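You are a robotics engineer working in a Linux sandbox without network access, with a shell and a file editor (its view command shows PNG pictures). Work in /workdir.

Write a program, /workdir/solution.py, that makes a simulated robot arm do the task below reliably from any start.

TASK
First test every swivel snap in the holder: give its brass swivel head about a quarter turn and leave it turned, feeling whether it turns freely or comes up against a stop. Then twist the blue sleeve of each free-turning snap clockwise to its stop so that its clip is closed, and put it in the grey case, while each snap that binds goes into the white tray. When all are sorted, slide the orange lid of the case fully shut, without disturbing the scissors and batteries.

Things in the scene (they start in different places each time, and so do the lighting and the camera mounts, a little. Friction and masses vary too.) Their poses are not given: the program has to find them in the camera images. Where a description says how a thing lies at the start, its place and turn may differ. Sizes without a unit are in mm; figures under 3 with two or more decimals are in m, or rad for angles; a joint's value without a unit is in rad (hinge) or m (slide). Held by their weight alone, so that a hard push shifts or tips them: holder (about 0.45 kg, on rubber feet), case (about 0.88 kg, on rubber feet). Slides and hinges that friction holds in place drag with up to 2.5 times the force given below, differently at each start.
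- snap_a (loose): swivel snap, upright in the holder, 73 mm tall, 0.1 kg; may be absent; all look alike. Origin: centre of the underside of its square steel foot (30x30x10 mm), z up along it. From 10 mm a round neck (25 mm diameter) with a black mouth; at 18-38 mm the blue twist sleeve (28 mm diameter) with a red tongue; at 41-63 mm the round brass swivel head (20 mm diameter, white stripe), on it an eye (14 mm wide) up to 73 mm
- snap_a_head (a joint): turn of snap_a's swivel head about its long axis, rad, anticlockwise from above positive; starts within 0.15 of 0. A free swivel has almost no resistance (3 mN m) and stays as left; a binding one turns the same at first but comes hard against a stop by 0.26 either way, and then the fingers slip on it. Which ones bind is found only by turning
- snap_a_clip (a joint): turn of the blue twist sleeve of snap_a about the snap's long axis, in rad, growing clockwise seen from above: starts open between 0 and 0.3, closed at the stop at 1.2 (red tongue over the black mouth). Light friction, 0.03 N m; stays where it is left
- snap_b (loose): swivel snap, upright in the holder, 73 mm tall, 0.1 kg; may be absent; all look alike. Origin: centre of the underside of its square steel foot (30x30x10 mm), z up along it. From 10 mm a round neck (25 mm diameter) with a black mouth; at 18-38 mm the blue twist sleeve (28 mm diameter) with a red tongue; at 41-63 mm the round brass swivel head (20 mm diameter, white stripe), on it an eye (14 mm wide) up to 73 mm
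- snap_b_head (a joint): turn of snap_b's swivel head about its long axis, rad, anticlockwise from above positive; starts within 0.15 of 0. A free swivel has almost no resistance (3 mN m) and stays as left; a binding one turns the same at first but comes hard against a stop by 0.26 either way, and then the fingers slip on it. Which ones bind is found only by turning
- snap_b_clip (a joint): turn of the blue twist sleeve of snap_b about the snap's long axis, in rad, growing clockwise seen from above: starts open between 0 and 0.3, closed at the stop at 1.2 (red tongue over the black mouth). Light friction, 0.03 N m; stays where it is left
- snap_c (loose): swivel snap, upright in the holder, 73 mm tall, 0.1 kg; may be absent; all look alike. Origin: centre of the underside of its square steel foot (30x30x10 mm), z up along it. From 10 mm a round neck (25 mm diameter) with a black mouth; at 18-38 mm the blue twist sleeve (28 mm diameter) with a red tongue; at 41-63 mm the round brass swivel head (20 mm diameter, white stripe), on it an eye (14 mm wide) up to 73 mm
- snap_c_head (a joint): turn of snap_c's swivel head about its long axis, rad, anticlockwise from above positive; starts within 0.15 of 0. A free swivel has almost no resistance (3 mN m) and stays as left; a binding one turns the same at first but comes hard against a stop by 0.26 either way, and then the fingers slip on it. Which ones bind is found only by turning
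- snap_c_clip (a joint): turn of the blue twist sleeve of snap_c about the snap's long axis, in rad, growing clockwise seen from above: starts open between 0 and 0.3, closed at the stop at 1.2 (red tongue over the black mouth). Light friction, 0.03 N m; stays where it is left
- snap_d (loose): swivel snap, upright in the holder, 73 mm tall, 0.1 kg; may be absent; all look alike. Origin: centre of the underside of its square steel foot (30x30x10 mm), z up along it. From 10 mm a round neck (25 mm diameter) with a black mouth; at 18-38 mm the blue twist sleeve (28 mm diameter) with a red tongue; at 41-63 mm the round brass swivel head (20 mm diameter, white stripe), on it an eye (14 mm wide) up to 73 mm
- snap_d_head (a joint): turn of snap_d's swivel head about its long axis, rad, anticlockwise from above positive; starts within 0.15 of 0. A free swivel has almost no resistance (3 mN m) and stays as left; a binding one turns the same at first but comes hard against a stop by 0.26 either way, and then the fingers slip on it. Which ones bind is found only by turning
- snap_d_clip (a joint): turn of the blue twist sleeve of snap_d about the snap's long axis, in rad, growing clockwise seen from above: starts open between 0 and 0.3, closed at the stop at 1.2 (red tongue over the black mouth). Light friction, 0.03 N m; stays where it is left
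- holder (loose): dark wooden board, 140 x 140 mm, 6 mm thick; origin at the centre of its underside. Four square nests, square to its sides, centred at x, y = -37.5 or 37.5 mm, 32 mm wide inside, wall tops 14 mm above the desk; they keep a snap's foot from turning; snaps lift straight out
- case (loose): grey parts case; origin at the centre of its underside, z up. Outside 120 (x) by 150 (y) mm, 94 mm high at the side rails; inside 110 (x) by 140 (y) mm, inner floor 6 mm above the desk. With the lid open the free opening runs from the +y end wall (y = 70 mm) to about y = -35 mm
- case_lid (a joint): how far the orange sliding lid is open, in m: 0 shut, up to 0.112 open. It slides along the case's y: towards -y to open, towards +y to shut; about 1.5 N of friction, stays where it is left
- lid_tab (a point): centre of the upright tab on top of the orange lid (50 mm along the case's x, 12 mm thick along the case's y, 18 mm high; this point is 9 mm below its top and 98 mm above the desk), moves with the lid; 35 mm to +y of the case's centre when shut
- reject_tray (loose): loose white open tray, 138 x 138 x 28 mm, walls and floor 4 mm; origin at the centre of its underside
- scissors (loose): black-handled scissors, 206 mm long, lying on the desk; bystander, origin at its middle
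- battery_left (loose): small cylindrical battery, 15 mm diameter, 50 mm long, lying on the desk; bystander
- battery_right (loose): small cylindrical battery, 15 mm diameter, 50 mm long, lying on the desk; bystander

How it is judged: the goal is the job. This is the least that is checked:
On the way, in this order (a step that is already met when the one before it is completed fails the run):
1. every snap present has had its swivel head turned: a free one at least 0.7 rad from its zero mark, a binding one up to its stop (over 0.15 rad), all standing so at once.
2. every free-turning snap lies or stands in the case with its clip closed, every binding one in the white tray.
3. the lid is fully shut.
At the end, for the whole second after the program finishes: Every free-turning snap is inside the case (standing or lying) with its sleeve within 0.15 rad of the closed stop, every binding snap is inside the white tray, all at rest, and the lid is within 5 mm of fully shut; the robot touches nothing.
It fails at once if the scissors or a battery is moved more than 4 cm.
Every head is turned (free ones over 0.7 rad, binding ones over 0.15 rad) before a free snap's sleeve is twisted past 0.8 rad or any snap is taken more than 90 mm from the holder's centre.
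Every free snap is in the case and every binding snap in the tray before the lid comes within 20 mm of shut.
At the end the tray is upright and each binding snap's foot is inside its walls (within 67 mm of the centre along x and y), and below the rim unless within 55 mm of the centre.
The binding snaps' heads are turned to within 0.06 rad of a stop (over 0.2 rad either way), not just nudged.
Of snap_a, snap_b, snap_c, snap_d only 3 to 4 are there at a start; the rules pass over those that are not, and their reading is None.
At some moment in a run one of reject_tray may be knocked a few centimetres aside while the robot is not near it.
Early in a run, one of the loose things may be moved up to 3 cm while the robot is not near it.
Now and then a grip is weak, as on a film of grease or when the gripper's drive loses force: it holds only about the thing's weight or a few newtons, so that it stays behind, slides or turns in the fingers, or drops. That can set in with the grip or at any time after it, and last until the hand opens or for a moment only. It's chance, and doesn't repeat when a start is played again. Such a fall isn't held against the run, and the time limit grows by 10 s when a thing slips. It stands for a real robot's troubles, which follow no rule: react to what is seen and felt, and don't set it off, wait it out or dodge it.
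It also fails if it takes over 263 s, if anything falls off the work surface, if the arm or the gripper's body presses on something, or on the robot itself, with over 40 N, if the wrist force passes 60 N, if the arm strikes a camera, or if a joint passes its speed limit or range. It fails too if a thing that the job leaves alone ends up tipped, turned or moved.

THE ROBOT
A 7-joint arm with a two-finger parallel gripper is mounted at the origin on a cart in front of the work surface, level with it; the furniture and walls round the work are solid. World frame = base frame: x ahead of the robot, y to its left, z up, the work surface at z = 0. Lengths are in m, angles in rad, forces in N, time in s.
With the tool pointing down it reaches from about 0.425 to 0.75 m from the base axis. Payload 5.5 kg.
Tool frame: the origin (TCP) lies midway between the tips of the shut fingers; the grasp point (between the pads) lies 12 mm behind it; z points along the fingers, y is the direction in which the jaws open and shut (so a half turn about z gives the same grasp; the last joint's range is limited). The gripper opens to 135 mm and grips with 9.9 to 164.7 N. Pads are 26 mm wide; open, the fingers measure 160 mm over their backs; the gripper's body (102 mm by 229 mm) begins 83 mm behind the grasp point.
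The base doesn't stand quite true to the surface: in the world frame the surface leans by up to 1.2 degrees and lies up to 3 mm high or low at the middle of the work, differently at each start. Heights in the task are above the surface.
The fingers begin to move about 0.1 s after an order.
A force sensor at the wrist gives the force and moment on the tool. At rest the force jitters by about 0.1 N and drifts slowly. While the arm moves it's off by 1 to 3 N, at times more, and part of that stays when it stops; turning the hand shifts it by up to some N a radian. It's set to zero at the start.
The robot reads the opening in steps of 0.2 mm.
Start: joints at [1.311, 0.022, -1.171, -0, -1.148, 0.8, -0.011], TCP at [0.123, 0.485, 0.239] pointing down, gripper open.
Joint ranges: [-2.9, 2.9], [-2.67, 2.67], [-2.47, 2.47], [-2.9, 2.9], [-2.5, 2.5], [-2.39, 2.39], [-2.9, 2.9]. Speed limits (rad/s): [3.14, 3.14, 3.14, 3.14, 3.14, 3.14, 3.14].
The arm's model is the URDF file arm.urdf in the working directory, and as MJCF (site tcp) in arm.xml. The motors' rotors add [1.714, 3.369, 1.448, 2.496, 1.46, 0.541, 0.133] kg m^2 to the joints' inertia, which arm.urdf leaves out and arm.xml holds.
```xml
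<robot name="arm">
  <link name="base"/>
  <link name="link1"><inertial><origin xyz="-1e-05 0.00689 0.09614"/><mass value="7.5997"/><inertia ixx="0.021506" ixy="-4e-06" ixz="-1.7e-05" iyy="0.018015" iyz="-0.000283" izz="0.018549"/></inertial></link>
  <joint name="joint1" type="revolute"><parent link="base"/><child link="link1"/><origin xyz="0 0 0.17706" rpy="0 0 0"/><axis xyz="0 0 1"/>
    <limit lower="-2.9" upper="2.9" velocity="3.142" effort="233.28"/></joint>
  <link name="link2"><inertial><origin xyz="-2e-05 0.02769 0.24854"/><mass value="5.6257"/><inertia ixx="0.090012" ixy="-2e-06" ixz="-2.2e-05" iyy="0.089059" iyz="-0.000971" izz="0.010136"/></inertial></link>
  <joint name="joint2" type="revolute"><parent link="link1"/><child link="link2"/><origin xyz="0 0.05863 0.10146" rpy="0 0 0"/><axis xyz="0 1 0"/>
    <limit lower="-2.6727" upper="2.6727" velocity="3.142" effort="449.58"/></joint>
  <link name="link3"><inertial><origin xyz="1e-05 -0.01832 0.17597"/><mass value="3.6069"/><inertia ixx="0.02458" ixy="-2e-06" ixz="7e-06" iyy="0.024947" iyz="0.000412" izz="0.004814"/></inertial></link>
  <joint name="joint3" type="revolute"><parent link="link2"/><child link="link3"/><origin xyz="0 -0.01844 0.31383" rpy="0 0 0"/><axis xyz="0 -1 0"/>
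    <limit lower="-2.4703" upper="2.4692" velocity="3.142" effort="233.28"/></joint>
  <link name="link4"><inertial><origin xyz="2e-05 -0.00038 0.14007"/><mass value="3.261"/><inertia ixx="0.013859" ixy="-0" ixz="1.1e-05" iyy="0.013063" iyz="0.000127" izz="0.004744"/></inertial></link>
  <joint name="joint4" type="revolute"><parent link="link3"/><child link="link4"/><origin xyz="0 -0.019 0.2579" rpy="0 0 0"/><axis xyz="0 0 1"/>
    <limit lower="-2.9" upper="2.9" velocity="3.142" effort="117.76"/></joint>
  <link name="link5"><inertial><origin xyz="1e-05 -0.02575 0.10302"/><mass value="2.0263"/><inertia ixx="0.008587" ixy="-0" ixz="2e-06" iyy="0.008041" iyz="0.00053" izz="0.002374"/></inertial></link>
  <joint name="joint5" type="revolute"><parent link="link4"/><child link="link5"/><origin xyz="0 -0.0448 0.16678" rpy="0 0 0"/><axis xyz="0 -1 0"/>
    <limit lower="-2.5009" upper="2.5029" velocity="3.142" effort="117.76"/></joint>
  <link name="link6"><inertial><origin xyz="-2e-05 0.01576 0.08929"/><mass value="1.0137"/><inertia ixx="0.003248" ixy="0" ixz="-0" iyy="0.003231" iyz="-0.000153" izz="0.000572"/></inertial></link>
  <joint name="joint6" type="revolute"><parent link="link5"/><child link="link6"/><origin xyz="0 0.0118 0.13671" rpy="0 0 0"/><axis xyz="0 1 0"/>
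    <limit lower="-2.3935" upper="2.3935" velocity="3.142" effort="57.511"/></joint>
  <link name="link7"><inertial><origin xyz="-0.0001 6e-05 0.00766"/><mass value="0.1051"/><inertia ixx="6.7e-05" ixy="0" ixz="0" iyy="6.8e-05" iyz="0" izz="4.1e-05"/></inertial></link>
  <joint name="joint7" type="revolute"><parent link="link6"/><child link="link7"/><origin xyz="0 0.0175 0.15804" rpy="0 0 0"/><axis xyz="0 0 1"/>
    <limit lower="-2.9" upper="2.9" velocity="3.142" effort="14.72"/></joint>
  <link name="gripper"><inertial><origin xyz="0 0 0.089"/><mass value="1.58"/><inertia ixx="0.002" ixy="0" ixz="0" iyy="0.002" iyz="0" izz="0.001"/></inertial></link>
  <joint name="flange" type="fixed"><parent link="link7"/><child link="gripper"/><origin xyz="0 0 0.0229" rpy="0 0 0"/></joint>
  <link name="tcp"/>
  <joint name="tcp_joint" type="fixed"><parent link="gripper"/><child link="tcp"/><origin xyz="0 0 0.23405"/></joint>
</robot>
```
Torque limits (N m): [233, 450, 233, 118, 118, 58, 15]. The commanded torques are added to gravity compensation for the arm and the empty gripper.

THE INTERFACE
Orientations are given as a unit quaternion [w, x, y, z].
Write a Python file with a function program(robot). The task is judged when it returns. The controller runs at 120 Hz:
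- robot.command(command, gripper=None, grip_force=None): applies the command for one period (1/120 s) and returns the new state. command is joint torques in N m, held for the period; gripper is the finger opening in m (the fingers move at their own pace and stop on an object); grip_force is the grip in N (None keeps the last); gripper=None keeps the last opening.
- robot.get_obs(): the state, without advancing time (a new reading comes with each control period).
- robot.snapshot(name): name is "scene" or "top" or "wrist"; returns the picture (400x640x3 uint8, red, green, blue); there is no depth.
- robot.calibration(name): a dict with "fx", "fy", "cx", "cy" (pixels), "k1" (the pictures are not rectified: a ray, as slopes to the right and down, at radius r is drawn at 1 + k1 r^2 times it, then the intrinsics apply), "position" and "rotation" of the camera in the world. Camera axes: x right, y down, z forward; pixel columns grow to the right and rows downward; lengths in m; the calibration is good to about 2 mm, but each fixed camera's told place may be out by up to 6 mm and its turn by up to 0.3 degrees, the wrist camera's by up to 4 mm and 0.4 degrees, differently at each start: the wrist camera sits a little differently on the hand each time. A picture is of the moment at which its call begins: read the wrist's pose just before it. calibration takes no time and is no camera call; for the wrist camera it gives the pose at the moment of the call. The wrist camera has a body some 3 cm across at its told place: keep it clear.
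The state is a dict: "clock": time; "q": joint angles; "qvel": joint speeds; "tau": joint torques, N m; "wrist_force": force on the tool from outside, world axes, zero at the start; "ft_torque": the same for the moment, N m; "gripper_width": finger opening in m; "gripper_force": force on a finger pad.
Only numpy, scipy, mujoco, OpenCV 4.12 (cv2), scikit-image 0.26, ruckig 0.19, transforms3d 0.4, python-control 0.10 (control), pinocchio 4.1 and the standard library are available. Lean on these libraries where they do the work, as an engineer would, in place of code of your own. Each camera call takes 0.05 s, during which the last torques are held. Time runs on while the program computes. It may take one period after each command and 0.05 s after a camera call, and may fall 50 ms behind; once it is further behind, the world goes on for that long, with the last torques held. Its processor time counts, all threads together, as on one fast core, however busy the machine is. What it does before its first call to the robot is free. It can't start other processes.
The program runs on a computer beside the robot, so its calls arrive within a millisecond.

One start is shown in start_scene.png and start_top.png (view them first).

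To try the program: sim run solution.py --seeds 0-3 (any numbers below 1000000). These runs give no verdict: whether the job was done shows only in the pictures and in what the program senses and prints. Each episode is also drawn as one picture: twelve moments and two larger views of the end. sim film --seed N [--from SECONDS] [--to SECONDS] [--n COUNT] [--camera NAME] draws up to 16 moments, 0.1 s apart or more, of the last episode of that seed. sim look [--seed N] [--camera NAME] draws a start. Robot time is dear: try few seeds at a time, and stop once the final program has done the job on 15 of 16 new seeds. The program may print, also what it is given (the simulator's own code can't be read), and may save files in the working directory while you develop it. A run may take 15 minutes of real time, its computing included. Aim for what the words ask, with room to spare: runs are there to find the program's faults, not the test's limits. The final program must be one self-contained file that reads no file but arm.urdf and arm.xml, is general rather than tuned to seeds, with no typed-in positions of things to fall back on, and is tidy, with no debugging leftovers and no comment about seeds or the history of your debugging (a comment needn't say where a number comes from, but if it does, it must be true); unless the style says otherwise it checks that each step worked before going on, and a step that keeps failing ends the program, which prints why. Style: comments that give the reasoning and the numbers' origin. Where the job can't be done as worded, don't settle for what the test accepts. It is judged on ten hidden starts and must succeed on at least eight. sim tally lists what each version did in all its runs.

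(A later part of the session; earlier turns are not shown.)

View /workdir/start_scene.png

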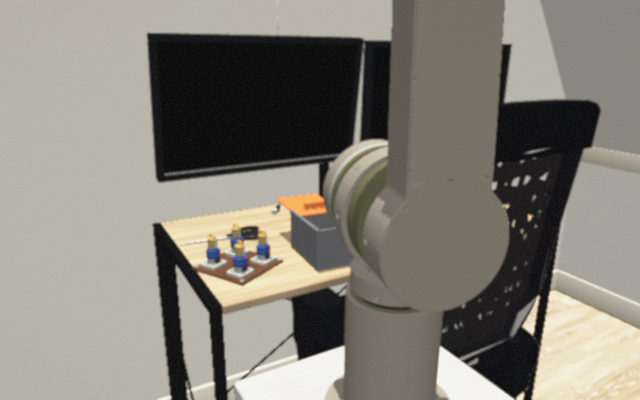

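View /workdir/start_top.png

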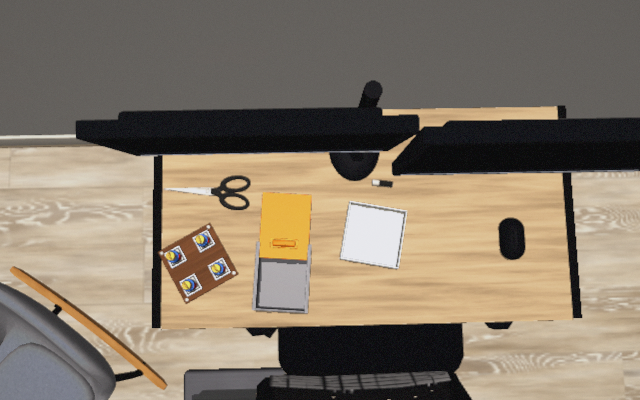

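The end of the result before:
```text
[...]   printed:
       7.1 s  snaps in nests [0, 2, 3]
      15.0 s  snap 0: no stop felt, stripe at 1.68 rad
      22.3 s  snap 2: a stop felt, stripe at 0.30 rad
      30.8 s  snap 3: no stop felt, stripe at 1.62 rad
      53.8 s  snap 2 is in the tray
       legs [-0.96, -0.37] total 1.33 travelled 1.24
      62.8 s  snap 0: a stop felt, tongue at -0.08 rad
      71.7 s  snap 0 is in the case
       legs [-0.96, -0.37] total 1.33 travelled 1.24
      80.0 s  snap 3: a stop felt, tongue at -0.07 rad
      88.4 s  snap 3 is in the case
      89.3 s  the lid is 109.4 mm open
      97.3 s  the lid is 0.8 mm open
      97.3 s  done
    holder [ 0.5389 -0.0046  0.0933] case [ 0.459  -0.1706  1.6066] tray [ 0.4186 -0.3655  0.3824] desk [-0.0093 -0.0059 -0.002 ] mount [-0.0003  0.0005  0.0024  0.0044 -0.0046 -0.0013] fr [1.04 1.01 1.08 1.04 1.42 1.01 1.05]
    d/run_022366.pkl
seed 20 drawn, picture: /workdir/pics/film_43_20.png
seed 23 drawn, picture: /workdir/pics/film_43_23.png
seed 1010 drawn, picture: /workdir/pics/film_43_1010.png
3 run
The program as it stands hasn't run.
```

```bash
cd /workdir; sim tally | tail -3; mv d/* dev/d/; rmdir d; mv dev.py m2.png dev/; md5sum solution.py; sim run solution.py --seeds 2000-2003 | tee dev/v2_a.txt; sim run solution.py --seeds 2004-2007 | tee dev/v2_b.txt; sim tally | tail -1
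```

```text
version 11, dev.py: 1 runs, on seeds 1010; peak wrist force 10 N, highest fall 0 mm, largest shift of a thing to be left alone 0 mm
version 12, dev.py: 3 runs, on seeds 20,23,1010; peak wrist force 12 N, highest fall 0 mm, largest shift of a thing to be left alone 0 mm
The program as it stands hasn't run.
e07566a6dd637ad1cbc6032b683d31ee  solution.py
seed 2000: ran (198.97 s, 1.9 s of it while the program computed)
  peaks (forces smoothed over 0.04 s; joint_speed as a share of its limit): {'wrist_N': 23.47, 'joint_speed': 0.6}
  printed:
       7.6 s  snaps in nests [0, 1, 2, 3]
      15.6 s  snap 0: a stop felt, stripe at 0.35 rad
      26.1 s  snap 1: no stop felt, stripe at 1.73 rad
      36.8 s  snap 2: no stop felt, stripe at 1.63 rad
      45.3 s  snap 3: a stop felt, stripe at 0.34 rad
      75.0 s  the snap was felt to land in the tray, but does not show there
      75.0 s  snap 0 is in the tray
      87.5 s  the snap met something on the way down
      96.8 s  snap 3 is astray
     101.9 s  the snap met something on the way down
     111.2 s  snap 3 is astray
     116.3 s  the snap met something on the way down
     125.5 s  snap 3 is astray
     130.6 s  the snap met something on the way down
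     139.8 s  snap 3 is astray
     144.9 s  the snap met something on the way down
     154.1 s  snap 3 is astray
     159.4 s  the snap met something on the way down
     168.6 s  snap 3 is astray
     173.8 s  the snap met something on the way down
     183.0 s  snap 3 is astray
     188.2 s  the snap met something on the way down
     197.6 s  snap 3 is astray
     197.6 s  giving up: could not get snap 3 into the tray
seed 2001: ran (96.05 s, 1.15 s of it while the program computed)
  peaks (forces smoothed over 0.04 s; joint_speed as a share of its limit): {'wrist_N': 11.07, 'joint_speed': 0.57}
  printed:
       7.4 s  snaps in nests [0, 1, 2]
      15.2 s  snap 0: no stop felt, stripe at 1.49 rad
      22.2 s  snap 1: a stop felt, stripe at 0.35 rad
      28.8 s  snap 2: a stop felt, stripe at 0.36 rad
      51.8 s  snap 1 is in the tray
      67.7 s  snap 2 is in the tray
      76.7 s  snap 0: a stop felt, tongue at -0.04 rad
      85.8 s  snap 0 is in the case
      86.7 s  the lid is 104.9 mm open
      94.6 s  the lid is 1.3 mm open
      94.6 s  done
seed 2002: ran (122.4 s, 1.18 s of it while the program computed)
  peaks (forces smoothed over 0.04 s; joint_speed as a share of its limit): {'wrist_N': 11.7, 'joint_speed': 0.59}
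  printed:
       7.5 s  snaps in nests [0, 1, 2, 3]
      13.1 s  snap 0: a stop felt, stripe at 0.30 rad
      21.9 s  snap 1: no stop felt, stripe at 1.66 rad
      29.0 s  snap 2: a stop felt, stripe at 0.33 rad
      37.5 s  snap 3: no stop felt, stripe at 1.53 rad
      60.5 s  snap 0 is in the tray
      76.9 s  snap 2 is in the tray
      85.8 s  snap 1: a stop felt, tongue at -0.06 rad
      95.0 s  snap 1 is in the case
     103.5 s  snap 3: a stop felt, tongue at -0.07 rad
     112.2 s  snap 3 is in the case
     113.0 s  the lid is 107.7 mm open
     121.0 s  the lid is 0.6 mm open
     121.0 s  done
seed 2003: ran (113.61 s, 1.77 s of it while the program computed)
  peaks (forces smoothed over 0.04 s; joint_speed as a share of its limit): {'wrist_N': 11.7, 'joint_speed': 0.64}
  printed:
       7.4 s  snaps in nests [0, 1, 2, 3]
      15.3 s  snap 0: no stop felt, stripe at 1.56 rad
      24.6 s  snap 1: no stop felt, stripe at 1.73 rad
      31.4 s  snap 2: a stop felt, stripe at 0.36 rad
      37.8 s  snap 3: a stop felt, stripe at 0.36 rad
      59.3 s  snap 2 is in the tray
      74.8 s  snap 3 is in the tray
      83.3 s  snap 0: a stop felt, tongue at -0.02 rad
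      92.5 s  snap 0 is in the case
     100.7 s  snap 1: a stop felt, tongue at -0.04 rad
     109.9 s  snap 1 is in the case
     112.2 s  giving up: could not see the lid's edge
seed 2000 drawn, picture: /workdir/pics/film_47_2000.png
seed 2001 drawn, picture: /workdir/pics/film_47_2001.png
seed 2002 drawn, picture: /workdir/pics/film_47_2002.png
seed 2003 drawn, picture: /workdir/pics/film_47_2003.png
4 run
seed 2004: ran (126.73 s, 1.53 s of it while the program computed)
  peaks (forces smoothed over 0.04 s; joint_speed as a share of its limit): {'wrist_N': 9.15, 'joint_speed': 0.57}
  printed:
       7.7 s  snaps in nests [0, 1, 2, 3]
      13.7 s  snap 0: a stop felt, stripe at 0.35 rad
      22.5 s  snap 1: no stop felt, stripe at 1.59 rad
      31.6 s  snap 2: no stop felt, stripe at 1.50 rad
      39.0 s  snap 3: a stop felt, stripe at 0.33 rad
      54.2 s  the tray seems to have moved
      64.6 s  snap 0 is in the tray
      81.1 s  snap 3 is in the tray
      90.0 s  snap 1: a stop felt, tongue at -0.05 rad
      99.3 s  snap 1 is in the case
     107.9 s  snap 2: a stop felt, tongue at -0.06 rad
     116.6 s  snap 2 is in the case
     117.4 s  the lid is 106.6 mm open
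     125.3 s  the lid is 1.0 mm open
     125.3 s  done
seed 2005: ran (97.24 s, 1.13 s of it while the program computed)
  peaks (forces smoothed over 0.04 s; joint_speed as a share of its limit): {'wrist_N': 8.4, 'joint_speed': 0.59}
  printed:
       7.3 s  snaps in nests [1, 2, 3]
      13.7 s  snap 1: a stop felt, stripe at 0.31 rad
      22.3 s  snap 2: no stop felt, stripe at 1.54 rad
      29.2 s  snap 3: a stop felt, stripe at 0.31 rad
      44.1 s  the tray seems to have moved
      53.3 s  snap 1 is in the tray
      68.8 s  snap 3 is in the tray
      78.0 s  snap 2: a stop felt, tongue at -0.07 rad
      87.1 s  snap 2 is in the case
      88.0 s  the lid is 106.0 mm open
      95.8 s  the lid is 0.9 mm open
      95.8 s  done
seed 2006: ran (121.64 s, 1.2 s of it while the program computed)
  peaks (forces smoothed over 0.04 s; joint_speed as a share of its limit): {'wrist_N': 8.61, 'joint_speed': 0.6}
  printed:
       7.8 s  snaps in nests [0, 1, 2, 3]
      13.5 s  snap 0: a stop felt, stripe at 0.31 rad
      22.5 s  snap 1: no stop felt, stripe at 1.52 rad
      29.1 s  snap 2: a stop felt, stripe at 0.31 rad
      38.1 s  snap 3: no stop felt, stripe at 1.62 rad
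      60.8 s  snap 0 is in the tray
      76.4 s  snap 2 is in the tray
      85.2 s  snap 1: a stop felt, tongue at -0.06 rad
      94.5 s  snap 1 is in the case
     102.8 s  snap 3: a stop felt, tongue at -0.07 rad
     111.4 s  snap 3 is in the case
     112.2 s  the lid is 110.2 mm open
     120.2 s  the lid is 1.0 mm open
     120.2 s  done
seed 2007: ran (85.45 s, 0.38 s of it while the program computed)
  peaks (forces smoothed over 0.04 s; joint_speed as a share of its limit): {'wrist_N': 2.57, 'joint_speed': 0.51}
  printed:
       7.0 s  snaps in nests [0, 2, 3]
      12.7 s  snap 0: a stop felt, stripe at 0.33 rad
      24.0 s  snap 2: no stop felt, stripe at no visible place
      36.1 s  snap 2: no stop felt, stripe at -1.35 rad
      44.1 s  snap 2: a stop felt, stripe at -1.50 rad
      52.0 s  snap 2: a stop felt, stripe at -1.55 rad
      60.0 s  snap 2: a stop felt, stripe at -1.55 rad
      68.0 s  snap 2: a stop felt, stripe at -1.55 rad
      76.0 s  snap 2: a stop felt, stripe at -1.55 rad
      84.0 s  snap 2: a stop felt, stripe at -1.54 rad
      84.0 s  giving up: could not tell whether snap 2 turns freely
seed 2004 drawn, picture: /workdir/pics/film_51_2004.png
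seed 2005 drawn, picture: /workdir/pics/film_51_2005.png
seed 2006 drawn, picture: /workdir/pics/film_51_2006.png
seed 2007 drawn, picture: /workdir/pics/film_51_2007.png
4 run
version 13, solution.py as it stands: 8 runs, on seeds 2000-2007; peak wrist force 24 N, highest fall 0 mm, largest shift of a thing to be left alone 10 mm
```

View /workdir/pics/film_47_2000.png

```bash
cd /workdir; mkdir -p d; cat solution.py dev/hook.py > dev.py; sim run dev.py --seeds 2000,2003,2007; cat dev/ims.py dev/lv.py; sed -n 330,578p solution.py
```

```bash
cd /workdir; sed -n 604,868p solution.py
```

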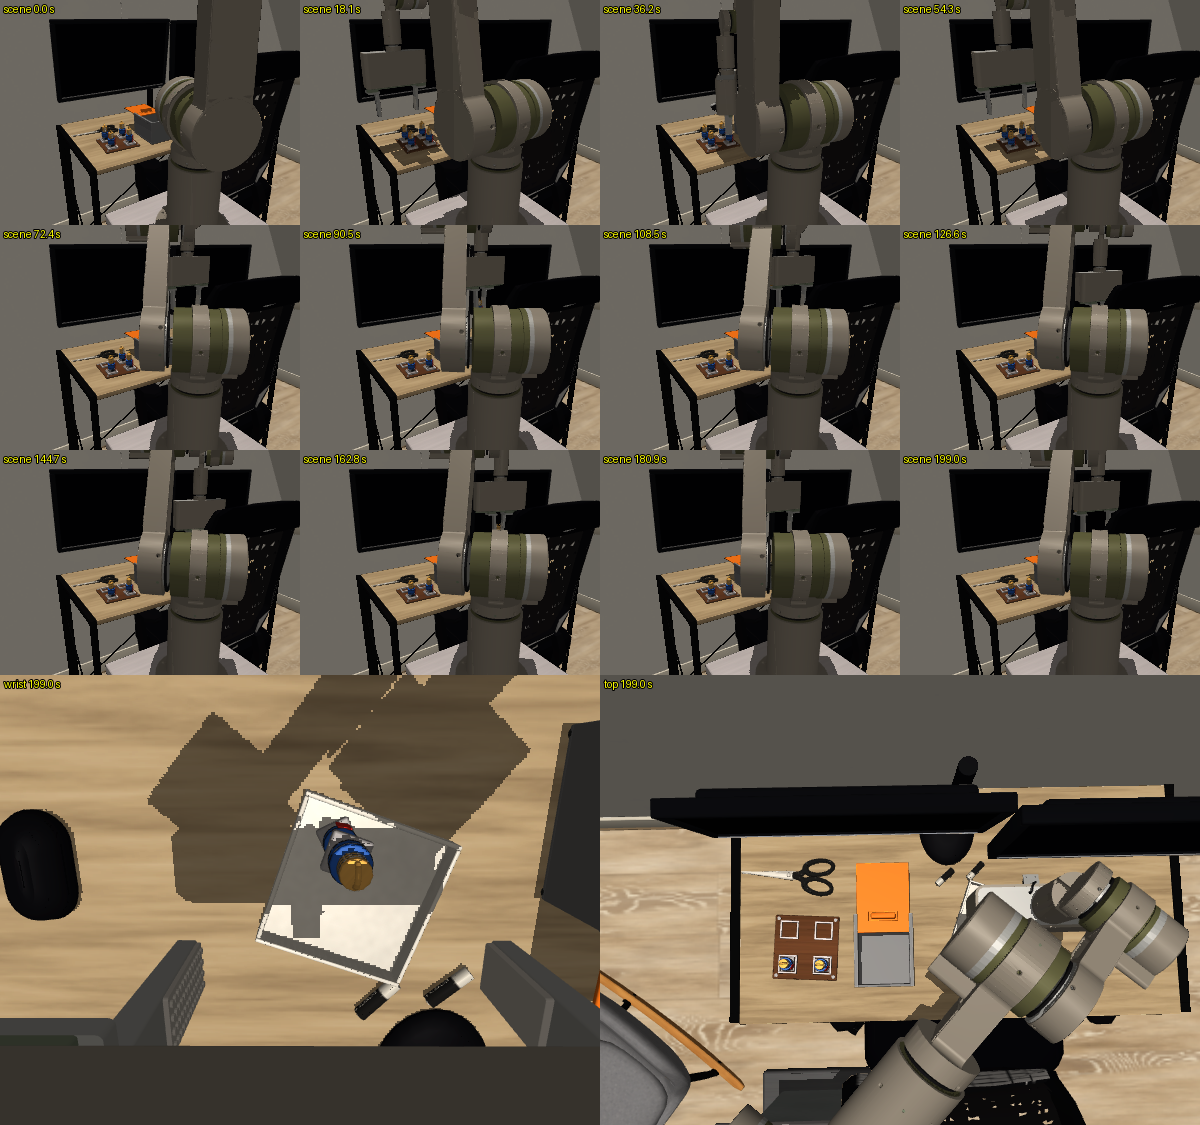

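```text
seed 2000: stopped at 175.01 s: the program stopped with an error, or used up its computing time (175.01 s, 0.67 s of it while the program computed)
  peaks (forces smoothed over 0.04 s; joint_speed as a share of its limit): {'wrist_N': 23.74, 'joint_speed': 0.6}
  printed:
    Traceback (most recent call last):
      File "/workdir/dev.py", line 1461, in program
        pickle.dump((r.S,np.array(r.L)),open(n,'wb'))
        ~~~~~~~~~~~^^^^^^^^^^^^^^^^^^^^^^^^^^^^^^^^^^
    OSError: [Errno 27] File too large
       7.2 s  snaps in nests [0, 1, 2, 3]
      15.3 s  snap 0: a stop felt, stripe at 0.34 rad
      25.8 s  snap 1: no stop felt, stripe at 1.72 rad
      36.4 s  snap 2: no stop felt, stripe at 1.62 rad
      44.9 s  snap 3: a stop felt, stripe at 0.33 rad
      74.6 s  the snap was felt to land in the tray, but does not show there
      74.6 s  snap 0 is in the tray
      87.0 s  the snap met something on the way down
      96.2 s  snap 3 is astray
     101.3 s  the snap met something on the way down
     110.4 s  snap 3 is astray
     115.6 s  the snap met something on the way down
     124.7 s  snap 3 is astray
     129.9 s  the snap met something on the way down
     138.9 s  snap 3 is astray
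     144.2 s  the snap met something on the way down
     174.9 s  giving up: a dropped snap is nowhere to be seen
    holder [ 0.5238 -0.0434 -0.0561] case [ 0.5112 -0.2134  1.5663] tray [ 0.5751 -0.4481 -0.3366] desk [-0.0166  0.001   0.001 ] mount [-0.0006  0.0007  0.0001 -0.0011 -0.0014 -0.0005] fr [1.07 1.14 1.06 1.02 1.07 1.05 1.05]
    d/run_167350.pkl
seed 2003: ran (123.49 s, 1.12 s of it while the program computed)
  peaks (forces smoothed over 0.04 s; joint_speed as a share of its limit): {'wrist_N': 10.78, 'joint_speed': 0.64}
  printed:
       7.1 s  snaps in nests [0, 1, 2, 3]
      14.9 s  snap 0: no stop felt, stripe at 1.57 rad
      24.2 s  snap 1: no stop felt, stripe at 1.74 rad
      31.0 s  snap 2: a stop felt, stripe at 0.35 rad
      37.3 s  snap 3: a stop felt, stripe at 0.36 rad
      59.4 s  snap 2 is in the tray
      74.8 s  snap 3 is in the tray
      83.3 s  snap 0: a stop felt, tongue at -0.03 rad
      92.3 s  snap 0 is in the case
     100.6 s  snap 1: a stop felt, tongue at -0.04 rad
     113.3 s  snap 1 is in the case
     114.2 s  the lid is 104.2 mm open
     122.1 s  the lid is 1.3 mm open
     122.1 s  done
    holder [ 0.5416 -0.0334 -0.2214] case [ 0.4339 -0.2382  1.5841] tray [ 0.5133 -0.4068 -0.1458] desk [-0.0057 -0.0087 -0.0083] mount [ 0.0004  0.0016 -0.004   0.003   0.002   0.0024] fr [1.05 1.02 1.07 1.04 1.24 1.03 1.05]
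    d/run_627026.pkl
seed 2007: ran (104.62 s, 1.02 s of it while the program computed)
  peaks (forces smoothed over 0.04 s; joint_speed as a share of its limit): {'wrist_N': 11.63, 'joint_speed': 0.57}
  printed:
       7.2 s  snaps in nests [0, 2, 3]
      12.8 s  snap 0: a stop felt, stripe at 0.32 rad
      21.6 s  snap 2: no stop felt, stripe at 1.53 rad
      30.6 s  snap 3: no stop felt, stripe at 1.55 rad
      47.2 s  the tray seems to have moved
      58.4 s  snap 0 is in the tray
      67.8 s  snap 2: a stop felt, tongue at -0.04 rad
      76.9 s  snap 2 is in the case
      85.4 s  snap 3: a stop felt, tongue at -0.04 rad
      94.4 s  snap 3 is in the case
      95.2 s  the lid is 106.5 mm open
     103.2 s  the lid is 0.8 mm open
     103.2 s  done
    holder [0.506  0.0018 0.0762] case [ 0.4808 -0.2678  1.4379] tray [ 0.4066 -0.5479  0.2121] desk [ 0.0086 -0.0074 -0.0004] mount [ 0.0006 -0.001  -0.0017  0.0017 -0.0058 -0.0007] fr [1.05 1.04 1.07 1.03 1.16 1.03 1.04]
    d/run_977520.pkl
seed 2000 drawn, picture: /workdir/pics/film_54_2000.png
seed 2003 drawn, picture: /workdir/pics/film_54_2003.png
seed 2007 drawn, picture: /workdir/pics/film_54_2007.png
3 run
import pickle,sys,numpy as np,cv2
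S,L=pickle.load(open(sys.argv[1],'rb'));a,b=map(float,sys.argv[2:4]);k=float(sys.argv[4]) if len(sys.argv)>4 else .6
I=[cv2.putText(cv2.resize(s['im'][:345,:,::-1],None,fx=k,fy=k,interpolation=cv2.INTER_AREA),'%.1f'%s['t'],(5,20),0,.6,(0,0,255),2) for s in S if a<s['t']<b]
n=int(1920/I[0].shape[1])
while len(I)%n:I.append(I[0]*0)
cv2.imwrite('m.png',np.vstack([np.hstack(I[i:i+n]) for i in range(0,len(I),n)]))
from solution import *
import pickle
np.set_printoptions(precision=4,suppress=True,linewidth=200)
def load(n):
    S,L=pickle.load(open(f'd/run_{n}.pkl','rb'));return S
def view(s):
    v=View(s['im'],s['c'],s['T'] if s['n']=='wrist' else None,s['w']);v.correct(s['desk'],s['mount']);return v
def at(S,t): return min(S,key=lambda s:abs(s['t']-t))
def vis(v): return np.uint8(np.dstack([v.colour('blue')+.4*v.colour('grey'),v.colour('brass')+.4*v.colour('grey')+.4*v.colour('orange'),v.colour('red')+.4*v.colour('grey')+.5*v.colour('brown')+v.colour('orange')]).clip(0,1)*200+55*(1-v.seen[...,None]))
    def __init__(self, image, calibration, hand=None, opening=None):
        self.hand = hand
        self.focal = np.array([calibration["fx"], calibration["fy"]])
        self.centre = np.array([calibration["cx"], calibration["cy"]])
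        self.k1 = calibration["k1"]
        self.told = (np.array(calibration["position"]),
                     Rotation.from_quat(calibration["rotation"], scalar_first=True).as_matrix())
        smooth = cv2.GaussianBlur(image.astype(np.float32), (0, 0), 0.7)
        self.lit = smooth.max(axis=2) > 22
        rg, gb = colour_ratios(smooth)
        sparse = np.dstack([rg[::4, ::4], gb[::4, ::4]]).reshape(-1, 2)
        wood = sparse[(np.abs(sparse - WOOD) < 0.1).all(axis=1)]
        wood = np.median(wood, axis=0) if len(wood) > 500 else WOOD
        self.rg, self.gb = rg - float(wood[0]), gb - float(wood[1])
        rg, gb = colour_ratios(without_glare(smooth))
        self.snap_rg, self.snap_gb = rg - float(wood[0]), gb - float(wood[1])
        self.grey = np.clip((self.rg + self.gb) / -0.28, 0, 1) * self.lit
        self.seen = np.ones(image.shape[:2], np.uint8)
        self.correct(np.zeros(3), np.zeros(6))
        if hand:
            self.hide_hand(opening)

    def correct(self, desk, mount):
        """Set the camera's pose from the desk's frame and the wrist mount's error (a shift in
        the hand's frame and a turn in the camera's)."""
        position, rotation = self.told
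        if self.hand:
            position = position + self.hand[1] @ mount[:3]
            rotation = rotation @ cv2.Rodrigues(mount[3:])[0]
        desk_rotation, desk_origin = desk_frame(desk)
        self.position = desk_rotation.T @ (position - desk_origin)
        self.rotation = desk_rotation.T @ rotation

    def hide_hand(self, opening):
        """Mask the gripper; 5 mm of margin covers the error of the camera's told place."""
        position, rotation = self.hand
        inner, half = opening / 2 - 0.005, PAD_HALF + 0.005
        for side in (1, -1):
            finger = box((-half, half), (side * inner, side * (inner + FINGER_THICK + 0.012)),
                         (0.005, -CARRIAGE_HEIGHT))
            carriage = box((0, CARRIAGE_HALF + 0.005), (side * inner, side * 0.13),
                           (-CARRIAGE_HEIGHT,))
            for part in (finger, carriage):
                self.hide(part @ rotation.T + position)
        self.seen[314:] = 0                 # the body's edge lies at rows 316 to 346 (measured)

    def hide(self, points):
        hull = cv2.convexHull(np.clip(self.project(points), -5000, 5000).astype(np.int32))
        cv2.fillConvexPoly(self.seen, hull, 0)

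    def without(self, points):
        """A copy of the view with the points' hull masked."""
        other = copy(self)
        other.seen = self.seen.copy()
        other.hide(points)
        return other

    def project(self, points):
        in_camera = (np.asarray(points) - self.position) @ self.rotation
        slope = in_camera[..., :2] / np.maximum(in_camera[..., 2:], 0.01)
        # Capped far outside the picture, where the lens formula would fold back.
        r2 = np.minimum((slope ** 2).sum(axis=-1, keepdims=True), 2.0)
        return slope * (1 + self.k1 * r2) * self.focal + self.centre

    def ray(self, pixel):
        slope = drawn = (pixel - self.centre) / self.focal
        for _ in range(4):
            slope = drawn / (1 + self.k1 * slope @ slope)
        ray = self.rotation @ np.r_[slope, 1]
        return ray / np.linalg.norm(ray)

    def at_height(self, ray, z):
        return self.position + ray * (z - self.position[2]) / ray[2]

    def sample(self, layer, pixels):
        """A layer's values at the pixels; NaN where they are masked or out of the picture."""
        where = [pixels[..., 1], pixels[..., 0]]
        values = map_coordinates(layer, where, order=1, output=np.float32)
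        return np.where(map_coordinates(self.seen, where, order=0) > 0, values, np.nan)

    def plan(self, layers, z, centre, half, cell):
        """The layers redrawn to scale on the plane at height z; indices run along x, then y."""
        nx, ny = np.round(np.broadcast_to(half, 2) / cell).astype(int)
        xy = np.mgrid[-nx:nx + 1, -ny:ny + 1].transpose(1, 2, 0) * cell + centre
        pixels = self.project(np.dstack([xy, np.full(xy.shape[:2], z)]))
        return np.dstack([self.sample(layer, pixels) for layer in layers]), xy

    def colour(self, name):
        """Mask of a colour; the thresholds lie between the measured values above."""
        of_snap = name in ("stripe", "brass", "blue", "red")
        rg, gb = (self.snap_rg, self.snap_gb) if of_snap else (self.rg, self.gb)
        tests = {
            "grey": lambda: (rg + gb < -0.15) & (rg + gb > -0.7),
            "brown": lambda: (rg > 0.1) & (gb > -0.1) & (gb < 0.26),
            "orange": lambda: (gb > 0.26) & (rg + gb > 0.52),
            "stripe": lambda: (rg + gb < -0.12) & (rg + gb > -0.7),
            "brass": lambda: (gb > 0.12) & (rg < 0.27) & (gb > 1.5 * rg),
            "blue": lambda: (rg < -0.25) & (gb < -0.42),
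            "red": lambda: (rg - gb > 0.55) & (rg > 0.3),
        }
        return (tests[name]() & self.lit).astype(np.float32)


# Each thing from above: the height it is drawn at, and patches (colour, outline, weight).
# Later patches overwrite earlier ones, so a negative rim comes first.
PATTERNS = {
    "holder": (BOARD_TOP, [("brown", square(BOARD_HALF + 0.015), -1),
                           ("brown", square(BOARD_HALF), 1)]),
    "tray": (TRAY_TOP, [("grey", square(TRAY_HALF + 0.015), -1),
                        ("grey", square(TRAY_HALF), 1)]),
    "case": (LID_TOP, [("grey", rectangle(-0.060, 0.060, LID_EDGE_OPEN, 0.075), 0.5),
                       ("orange", rectangle(-0.075, 0.075, -0.200, -0.015), -1),
                       ("orange", rectangle(-LID_HALF, LID_HALF, LID_EDGE_OPEN - LID_LENGTH,
                                            LID_EDGE_OPEN), 1)]),
}


def match(view, name, centre, reach, yaws):
    """Rough pose of a thing within reach of centre, by its pattern of colours, or None."""
    cell = 0.004
    z, patches = PATTERNS[name]
    colours = sorted({colour for colour, _, _ in patches})
    n = int(max(np.linalg.norm(outline, axis=1).max() for _, outline, _ in patches) / cell) + 1
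    plan, xy = view.plan([view.colour(c) for c in colours], z, centre,
                         np.add(reach, n * cell), cell)
    plan = np.nan_to_num(plan, nan=0.3)     # what is hidden counts neither much for nor against
    best_score, best = 0.35, None           # share of a perfect match
    for yaw in yaws:
        layers = np.zeros((len(colours), 2 * n + 1, 2 * n + 1), np.float32)
        for colour, outline, weight in patches:
            corners = np.round((turned(outline, yaw)[:, ::-1] / cell + n) * 16).astype(np.int32)
            cv2.fillConvexPoly(layers[colours.index(colour)], corners, weight, shift=4)
        scores = cv2.matchTemplate(plan, np.dstack(layers), cv2.TM_CCORR)
        scores /= layers[layers > 0].sum()
        i, j = np.unravel_index(scores.argmax(), scores.shape)
        if scores[i, j] > best_score:
            best_score, best = scores[i, j], np.r_[xy[i + n, j + n], yaw]
    return best


def find_steps(profiles):
    """Where each row falls from about 1 to about 0, as a fractional index; NaN if nowhere."""
    window = np.lib.stride_tricks.sliding_window_view(profiles, 8, axis=1)
    fall = np.nan_to_num(window[..., :4].mean(axis=2) - window[..., 4:].mean(axis=2))
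    rows, at = np.arange(len(profiles)), fall.argmax(axis=1)
    around = window[rows, at]
    high, low = around[:, :2].mean(axis=1), around[:, -2:].mean(axis=1)
    crossing = at - 0.5 + ((around.T - low) / np.maximum(high - low, 0.1)).sum(axis=0)
    return np.where(fall[rows, at] > 0.45, crossing, np.nan)


def fit_box(views, corners, pose):
    """Refine a grey box's pose until its outline lies on the grey-to-wood edges, or None."""
    for search in (24, 12, 7):              # pixels to either side of the predicted outline
        edges = []
        for view in views:
            pixels = view.project(placed(corners, pose))
            hull = corners[cv2.convexHull(pixels.astype(np.float32), returnPoints=False).ravel()]
            points, along = [], []
            for a, b in zip(hull, np.roll(hull, -1, axis=0)):
                shares = np.arange(0.008, np.linalg.norm(b - a) - 0.006, 0.005)
                along += [(b - a) / np.linalg.norm(b - a)] * len(shares)
                points += [a + share * along[-1] for share in shares]
            points = np.array(points)
            start = view.project(placed(points, pose))
            tangent = view.project(placed(points + 0.001 * np.array(along), pose)) - start
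            normal = tangent[:, ::-1] * [1, -1] / np.linalg.norm(tangent, axis=1, keepdims=True)
            normal *= np.sign(((start - pixels.mean(axis=0)) * normal).sum(axis=1))[:, None]
            offsets = np.arange(-search, search + 1)[:, None]
            shift = find_steps(view.sample(view.grey, start[:, None] + offsets * normal[:, None]))
            ok = np.isfinite(shift)
            found = start[ok] + (shift[ok, None] - search) * normal[ok]
            edges.append((view, points[ok], normal[ok], found))

        def misfit(trial):
            return np.concatenate([((v.project(placed(p, trial)) - f) * n).sum(axis=1)
                                   for v, p, n, f in edges])
        if sum(len(points) for _, points, _, _ in edges) < 25:
            return None
        fit = least_squares(misfit, pose, loss="soft_l1", x_scale=(1, 1, 10), max_nfev=15)
        pose = fit.x
    # Enough of the outline must fit, on sides that between them fix both x and y.
    fitting = np.abs(fit.fun) < 2
    normals = np.concatenate([normal for _, _, normal, _ in edges])[fitting]
    return pose if np.linalg.eigvalsh(normals.T @ normals)[0] > 6 else None


def find_dots(view, pose, search):
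    """The holder's corner dots near where pose puts them, as {index: pixel}."""
    cell, dots = 0.0004, {}
    radius = np.hypot(*np.mgrid[-13:14, -13:14]) * cell
    disc = np.clip((DOT_R - radius) / 0.001 + 0.5, 0, 1).astype(np.float32)
    ring = (radius < DOT_R + 0.0013).astype(np.float32)
    template = (disc - disc.sum() / ring.sum()) * ring
    template /= (template * disc).sum()     # a perfect dot scores 1
    for index, dot in enumerate(placed(DOTS, pose)):
        plan, xy = view.plan([view.grey], dot[2], dot[:2], search + 13 * cell, cell)
        scores = cv2.matchTemplate(np.nan_to_num(plan[..., 0]), template, cv2.TM_CCORR)
        i, j = np.unravel_index(scores.argmax(), scores.shape)
        inside = 0 < min(i, j) and max(i, j) < len(scores) - 1
        if inside and scores[i, j] > 0.6 and np.isfinite(plan[i:i + 27, j:j + 27]).all():
            peak = [(a - c) / (2 * (a - 2 * b + c))     # the top of a parabola
                    for a, b, c in (scores[i - 1:i + 2, j], scores[i, j - 1:j + 2])]
            dots[index] = view.project(np.r_[xy[i + 13, j + 13] + np.multiply(peak, cell), dot[2]])
    return dots


def fit_holder(view, pose):
    """Refine the holder's pose from its dots in one view, or None."""
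    dots = find_dots(view, pose, 0.008)
    if len(dots) < 3:
        return None
    model, pixels = DOTS[list(dots)], np.array(list(dots.values()))
    fit = least_squares(lambda trial: (view.project(placed(model, trial)) - pixels).ravel(), pose)
    return fit.x if np.abs(fit.fun).max() < 1.5 else None


def fit_rig(views, poses):
    """Fit holder pose, desk frame and camera mount to the dots in all views; None if they
    disagree. Yawed views reveal the mount's sideways error, a tilted one that along the hand."""
    sightings = [(view, find_dots(view, pose, 0.008)) for view, pose in zip(views, poses)]
    if any(len(dots) < 2 for _, dots in sightings):
        return None
    # Weak priors from the given errors, scaled so that such an error weighs as 0.2 pixels.
    prior = 0.2 / np.r_[0.02, 0.02, 0.02, [0.004] * 3, [0.007] * 3]

    def misfit(x):
        errors = []
        for view, dots in sightings:
            view.correct(x[3:6], x[6:])
            errors.append(view.project(placed(DOTS[list(dots)], x[:3])) - list(dots.values()))
        return np.r_[np.concatenate(errors).ravel(), prior * x[3:]]
    x = least_squares(misfit, np.r_[poses[0], np.zeros(9)], x_scale="jac").x
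    x = least_squares(misfit, x, loss="soft_l1", f_scale=0.3, x_scale="jac", max_nfev=10).x
    if np.percentile(np.abs(misfit(x)[:-9]), 85) > 0.8:
        return None
    return x[:3], x[3:6], x[6:]


def lid_opening(view, case):
    """How far the lid is open, from its orange front edge, or None."""
    ys = np.arange(0.090, -0.060, -0.0005)
    lines = box(np.linspace(-0.04, 0.04, 17), ys, [LID_TOP]).reshape(17, -1, 3)
    not_orange = 1 - np.clip((view.rg + view.gb + 0.3) / 1.0, 0, 1)
    edges = find_steps(view.sample(not_orange, view.project(placed(lines, case))))
    if np.isfinite(edges).sum() < 5:
        return None
    return CASE_INSIDE[1] - (ys[0] - 0.0005 * np.nanmedian(edges))
```

```text
    return np.average(bearings[near], weights=profile[near]) if score[at] > 0.4 else None


@dataclass
class Sighting:
    """Where a snap is: the middle of its sleeve, and its axis from foot to head."""
    sleeve: np.ndarray
    axis: np.ndarray

    @property
    def upright(self):
        return self.axis[2] > 0.75

    def point(self, height):
        return self.sleeve + (height - SLEEVE_MID) * self.axis


def snap_blobs(view):
    """(ray to the head, ray to the sleeve, solid angle of the head) of each snap in a view."""
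    # Drop the thin fringes of other things, then bridge the head's grooves and stripe.
    brass = cv2.medianBlur(view.colour("brass").astype(np.uint8), 3)
    brass = cv2.morphologyEx(brass, cv2.MORPH_CLOSE,
                             cv2.getStructuringElement(cv2.MORPH_ELLIPSE, (11, 11)))
    brass = cv2.morphologyEx(brass, cv2.MORPH_OPEN, np.ones((5, 5)))
    _, labels, stats, centres = cv2.connectedComponentsWithStats(brass)
    hidden = cv2.dilate(1 - view.seen, np.ones((3, 3)), borderValue=1)
    whole = [i for i in range(1, len(stats)) if 120 < stats[i, cv2.CC_STAT_AREA] < 5000
             and not hidden[labels == i].any()]
    sleeves = np.maximum(view.colour("blue"), view.colour("red")).astype(np.uint8) * view.seen
    _, parts = cv2.connectedComponents(cv2.dilate(sleeves, np.ones((7, 7))))
    blobs = []
    for i in whole:
        # A head's sleeve is the blue patch that it borders on most.
        bordering = parts[cv2.dilate((labels == i).astype(np.uint8), np.ones((9, 9))) > 0]
        if bordering.any():
            part = np.bincount(bordering[bordering > 0]).argmax()
            pixels = np.argwhere((parts == part) & (sleeves > 0))[:, ::-1]
            area = stats[i, cv2.CC_STAT_AREA]
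            own = pixels[np.linalg.norm(pixels - centres[i], axis=1) < 2.2 * np.sqrt(area)]
            if len(own) > 15:
                blobs.append((view.ray(centres[i]), view.ray(own.mean(axis=0)),
                              area / view.focal.prod()))
    return blobs


def find_snaps(views):
    """The snaps, standing or lying, that show in both of two views."""
    first, second = views[0].position, views[1].position
    head_height = 0.055                     # of the middle of head and eye together

    def meet(a, b):
        s, t = np.linalg.lstsq(np.c_[a, -b], second - first, rcond=None)[0]
        return (first + s * a + second + t * b) / 2, np.linalg.norm(first + s * a - second - t * b)

    blobs = [snap_blobs(view) for view in views]
    cost, snaps = np.ones((len(blobs[0]), len(blobs[1]))), {}
    for i, j in np.ndindex(cost.shape):
        (head_a, sleeve_a, size_a), (head_b, sleeve_b, size_b) = blobs[0][i], blobs[1][j]
        head, gap = meet(head_a, head_b)
        # A head covers 314 to about 550 mm^2; a wrong pairing gives a wrong distance and size.
        area = max(size_a, size_b) * np.linalg.norm(head - first) ** 2
        if gap > 0.007 or not 0 < head[2] < 0.16 or not 2e-4 < area < 1.2e-3:
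            continue
        sleeve = meet(sleeve_a, sleeve_b)[0]
        axis = (head - sleeve) / np.linalg.norm(head - sleeve)
        # The stereo depth of a half hidden part can be out by 15 mm. A snap on the desk or on a
        # bin's floor (0 to 6 mm up) is better placed by the height it must have there.
        if axis[2] > 0.75 or axis[2] > 0.4 and 0.053 < head[2] < 0.072:
            axis = UP
            if head[2] < 0.072:
                head[2] = head_height + CASE_FLOOR / 2
        elif abs(axis[2]) < 0.6 and min(head[2], sleeve[2]) < 0.026:
            view, (*rays, _) = max((views[0], blobs[0][i]), (views[1], blobs[1][j]),
                                   key=lambda seen: seen[1][2])
            head, sleeve = (view.at_height(ray, FOOT_HALF + CASE_FLOOR / 2) for ray in rays)
            axis = (head - sleeve) / np.linalg.norm(head - sleeve)
        cost[i, j], snaps[i, j] = gap, Sighting(head - (head_height - SLEEVE_MID) * axis, axis)
    return [snaps[pair] for pair in zip(*linear_sum_assignment(cost)) if pair in snaps]


# ---------------------------------------------------------------------------------- clearance
# The hand only enters crowded places straight from above, so everything is modelled as upright
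# discs, one row (x, y, radius, bottom, top) each.

def monitor_face(y, z):
    """How far ahead the hand may reach with its fingertips at y, z.

    The monitors are furniture (measured): the left one's face runs from x = 0.743 at z = 0.14
    to 0.695 at z = 0.48, and the gripper's body ends 0.235 above the fingertips; the right one's
    stands at 0.685 from y = -0.43 on. 8 mm are kept free.
    """
    left = 0.743 - 0.141 * (z + 0.235 - 0.14)
    return np.where(y - BODY_HALF[1] < -0.42, 0.685, left) - 0.008


def x_limit(y, z, yaw):
    """The farthest x for the fingertips. On the right the wrist's housings stand slanted to
    the monitor, and need 85 mm whatever the yaw."""
    body = BODY_HALF[0] * np.abs(np.cos(yaw)) + BODY_HALF[1] * np.abs(np.sin(yaw))
    return monitor_face(y, z) - np.maximum(body, np.where(y < -0.3, 0.085, 0))


def yaw_room(xy, z):
    """How far the hand may be yawed either way at a place. 2.3 keeps joint 7 in its range."""
    yaws = np.arange(0.15, 2.31, 0.01)
    blocked = xy[0] > x_limit(xy[1], z, yaws)
    return yaws[blocked.argmax()] if blocked.any() else yaws[-1]


def discs(xy, radius, bottom, top):
    xy = np.reshape(xy, (-1, 2))
    return np.c_[xy, np.broadcast_to(np.array([radius, bottom, top]).T, (len(xy), 3))]


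def wall_discs(outline, pose, top):
    """Walls 4 mm thick that follow a closed outline."""
    line = np.concatenate([np.linspace(a, b, 20, endpoint=False)
                           for a, b in zip(outline, np.roll(outline, -1, axis=0))])
    return discs(placed(line, pose), 0.002, 0, top)


def snap_discs(snap):
    """A standing foot is covered whatever its turn, the sleeve together with its tongue."""
    centres = snap.point(np.array([0.005, 0.020, 0.033, 0.047, 0.058, 0.068])[:, None])
    foot = FOOT_HALF * (np.sqrt(2) if snap.upright else 1)
    radii = np.array([foot, 0.0155, 0.0155, HEAD_R, HEAD_R, 0.007])
    half = radii * np.hypot(*snap.axis[:2]) + 0.005 * abs(snap.axis[2])
    return discs(centres[:, :2], radii, centres[:, 2] - half, centres[:, 2] + half)


def hand_discs(opening, z):
    """The hand about its own axis at yaw 0, with its fingertips at height z."""
    finger = (opening + FINGER_THICK) / 2
    carriage = opening / 2 + CARRIAGE_REACH - CARRIAGE_HALF
    body = BODY_HALF[1] - BODY_HALF[0]
    return np.r_[
        discs([(x, y) for x in (-0.0075, 0.0075) for y in (-finger, finger)], 0.007, z, 1),
        discs([(0, -carriage), (0, carriage)], CARRIAGE_HALF, z + CARRIAGE_HEIGHT, 1),
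        discs([(0, -body), (0, 0), (0, body)], BODY_HALF[0], z + BODY_HEIGHT, 1)]


def clearances(poses, moving, obstacles):
    """Least sideways gap, for each pose (x, y, yaw), while the moving discs come down."""
    gaps = np.full(len(poses), 1.0)
    cos, sin = np.cos(poses[:, 2]), np.sin(poses[:, 2])
    for x, y, radius, bottom, _ in moving:
        met = obstacles[obstacles[:, 4] > bottom - 0.001]
        if len(met):
            centres = poses[:, :2] + np.c_[x * cos - y * sin, x * sin + y * cos]
            gaps = np.minimum(gaps, (cdist(centres, met[:, :2]) - met[:, 2]).min(axis=1) - radius)
    return gaps


@dataclass
class Bin:
    """The case or the tray, with the snaps last seen in it."""
    name: str
    half: tuple             # outside
    top: float
    floor: float
    inside: tuple
    mouth: tuple            # x0, x1, y0, y1 of what is open from above
    pose: np.ndarray = None
    snaps: list = field(default_factory=list)

    @property
    def corners(self):
        return box((-self.half[0], self.half[0]), (-self.half[1], self.half[1]), (0, self.top))

    @property
    def middle(self):
        return placed(rectangle(*self.mouth).mean(axis=0), self.pose)

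    def holds(self, snap):
        """Whether a snap is properly in: foot and sleeve within the walls and low down, and
        the head low enough for a lid to pass."""
        within = all((np.abs(local(snap.point(h), self.pose)) < self.inside).all()
                     for h in (FOOT_TOP, SLEEVE_MID))
        foot_limit = TRAY_TOP + 0.005 if self.name == "tray" else 0.06
        return within and snap.point(0)[2] < foot_limit and snap.point(HEAD_MID)[2] < 0.075

    def walls(self):
        return wall_discs(rectangle(*np.add(self.mouth, 0.002 * np.array([-1, 1, -1, 1]))),
                          self.pose, self.top)


@dataclass
class Grasp:
    """A snap, and the hand (fingertips, yaw, width) that holds or is to hold it."""
    snap: Sighting
    tips: np.ndarray
    yaw: float
    width: float

    @property
    def overhang(self):
        """How far the snap reaches below the fingertips."""
        return self.tips[2] - snap_discs(self.snap)[:, 3].min()


def upright_grasp(snap, yaw, by_head=False):
    height, radius = (HEAD_GRIP, HEAD_R) if by_head else (SLEEVE_GRIP, SLEEVE_R)
    return Grasp(snap, snap.point(height), yaw, 2 * radius)


def plan_grasp(snap, obstacles, misses):
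    """The grasp of a stray snap with most room, by the sleeve where there is enough; after
    misses, the next best ones in turn."""
    if snap.upright:
        options = [upright_grasp(snap, yaw, by_head) for by_head in (False, True)
                   for yaw in sorted(np.arange(-1.5, 1.6, 0.25), key=abs)]
    else:
        along = np.arctan2(snap.axis[1], snap.axis[0])
        # Across the sleeve, across the head, or end to end. The shallower depth is for where
        # the gripper's body has to clear the lid's tab.
        options = [Grasp(snap, snap.point(height) - depth * UP, wrap(along + turn, np.pi), width)
                   for height, turn, width in ((SLEEVE_MID, 0, 2 * SLEEVE_R),
                                               (HEAD_MID + 0.002, 0, 2 * HEAD_R),
                                               (SNAP_TOP / 2, np.pi / 2, SNAP_TOP))
                   for depth in (0.008, 0.0045)]

    def room(grasp):
        x, y, z = grasp.tips
        if x > x_limit(y, LOOK_Z, grasp.yaw) or np.hypot(x, y) > 0.78 or x < 0.36:
            return -1
        hand = hand_discs(grasp.width + STRAY_GAP, z)
        return min(clearances(np.array([[x, y, grasp.yaw]]), hand, obstacles)[0], 0.003)
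    # The discs err on the safe side by some millimetres, so a slight overlap is worth a try.
    ranked = sorted((grasp for grasp in options if room(grasp) > -0.003), key=room, reverse=True)
    if not ranked:
        raise Failure("a dropped snap lies where the fingers cannot get at it")
    return ranked[misses % len(ranked)]


def plan_place(grasp, target, obstacles):
    """Hand pose (x, y, yaw) for setting the held snap down in a bin.

    Of the places with 5 mm of room, or else the most there is, it takes the
    one farthest into a corner, which leaves the most for the snaps to come.
    """
    held = snap_discs(grasp.snap)
    held[:, :2] = local(held[:, :2], np.r_[grasp.tips[:2], grasp.yaw])
    z = target.floor + grasp.overhang
    held[:, 3:] += z - grasp.tips[2]
    held[:, 3] = np.minimum(held[:, 3], target.top - 0.002)     # no part may overhang a wall
    moving = np.r_[held, hand_discs(grasp.width + RELEASE_GAP, z)]
    x0, x1, y0, y1 = np.add(target.mouth, 0.018 * np.array([1, -1, 1, -1]))
    spots = placed(np.mgrid[x0:x1:0.003, y0:y1:0.003].reshape(2, -1).T, target.pose)
    yaws = wrap(target.pose[2], np.pi / 2) + np.arange(-4, 5) * np.pi / 8
    poses = np.array([(x, y, yaw) for yaw in yaws for x, y in spots])
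    near = obstacles[np.linalg.norm(obstacles[:, :2] - target.middle, axis=1) < 0.2]
    gaps = np.minimum(clearances(poses, moving, near), 0.005)
    # Out of bounds: near a monitor, beyond the arm's reach, or where a tray that overhangs the
    # desk's front edge (x = 0.365, measured) might tip.
    x, y, yaw = poses.T
    beyond = np.max([0 * x, x - x_limit(y, CARRY_Z + 0.04, yaw), np.hypot(x, y) - 0.76, 0.40 - x],
                    axis=0)
    cornered = np.abs(local(poses, np.r_[target.middle, target.pose[2]])).sum(axis=1)
    # Room counts first; the small terms only choose among places that have enough.
    score = gaps - 10 * beyond + 0.03 * cornered - 0.01 * np.abs(x - 0.48) - 0.0002 * np.abs(yaw)
    return poses[score.argmax()]


# ---------------------------------------------------------------------------------- the job
```

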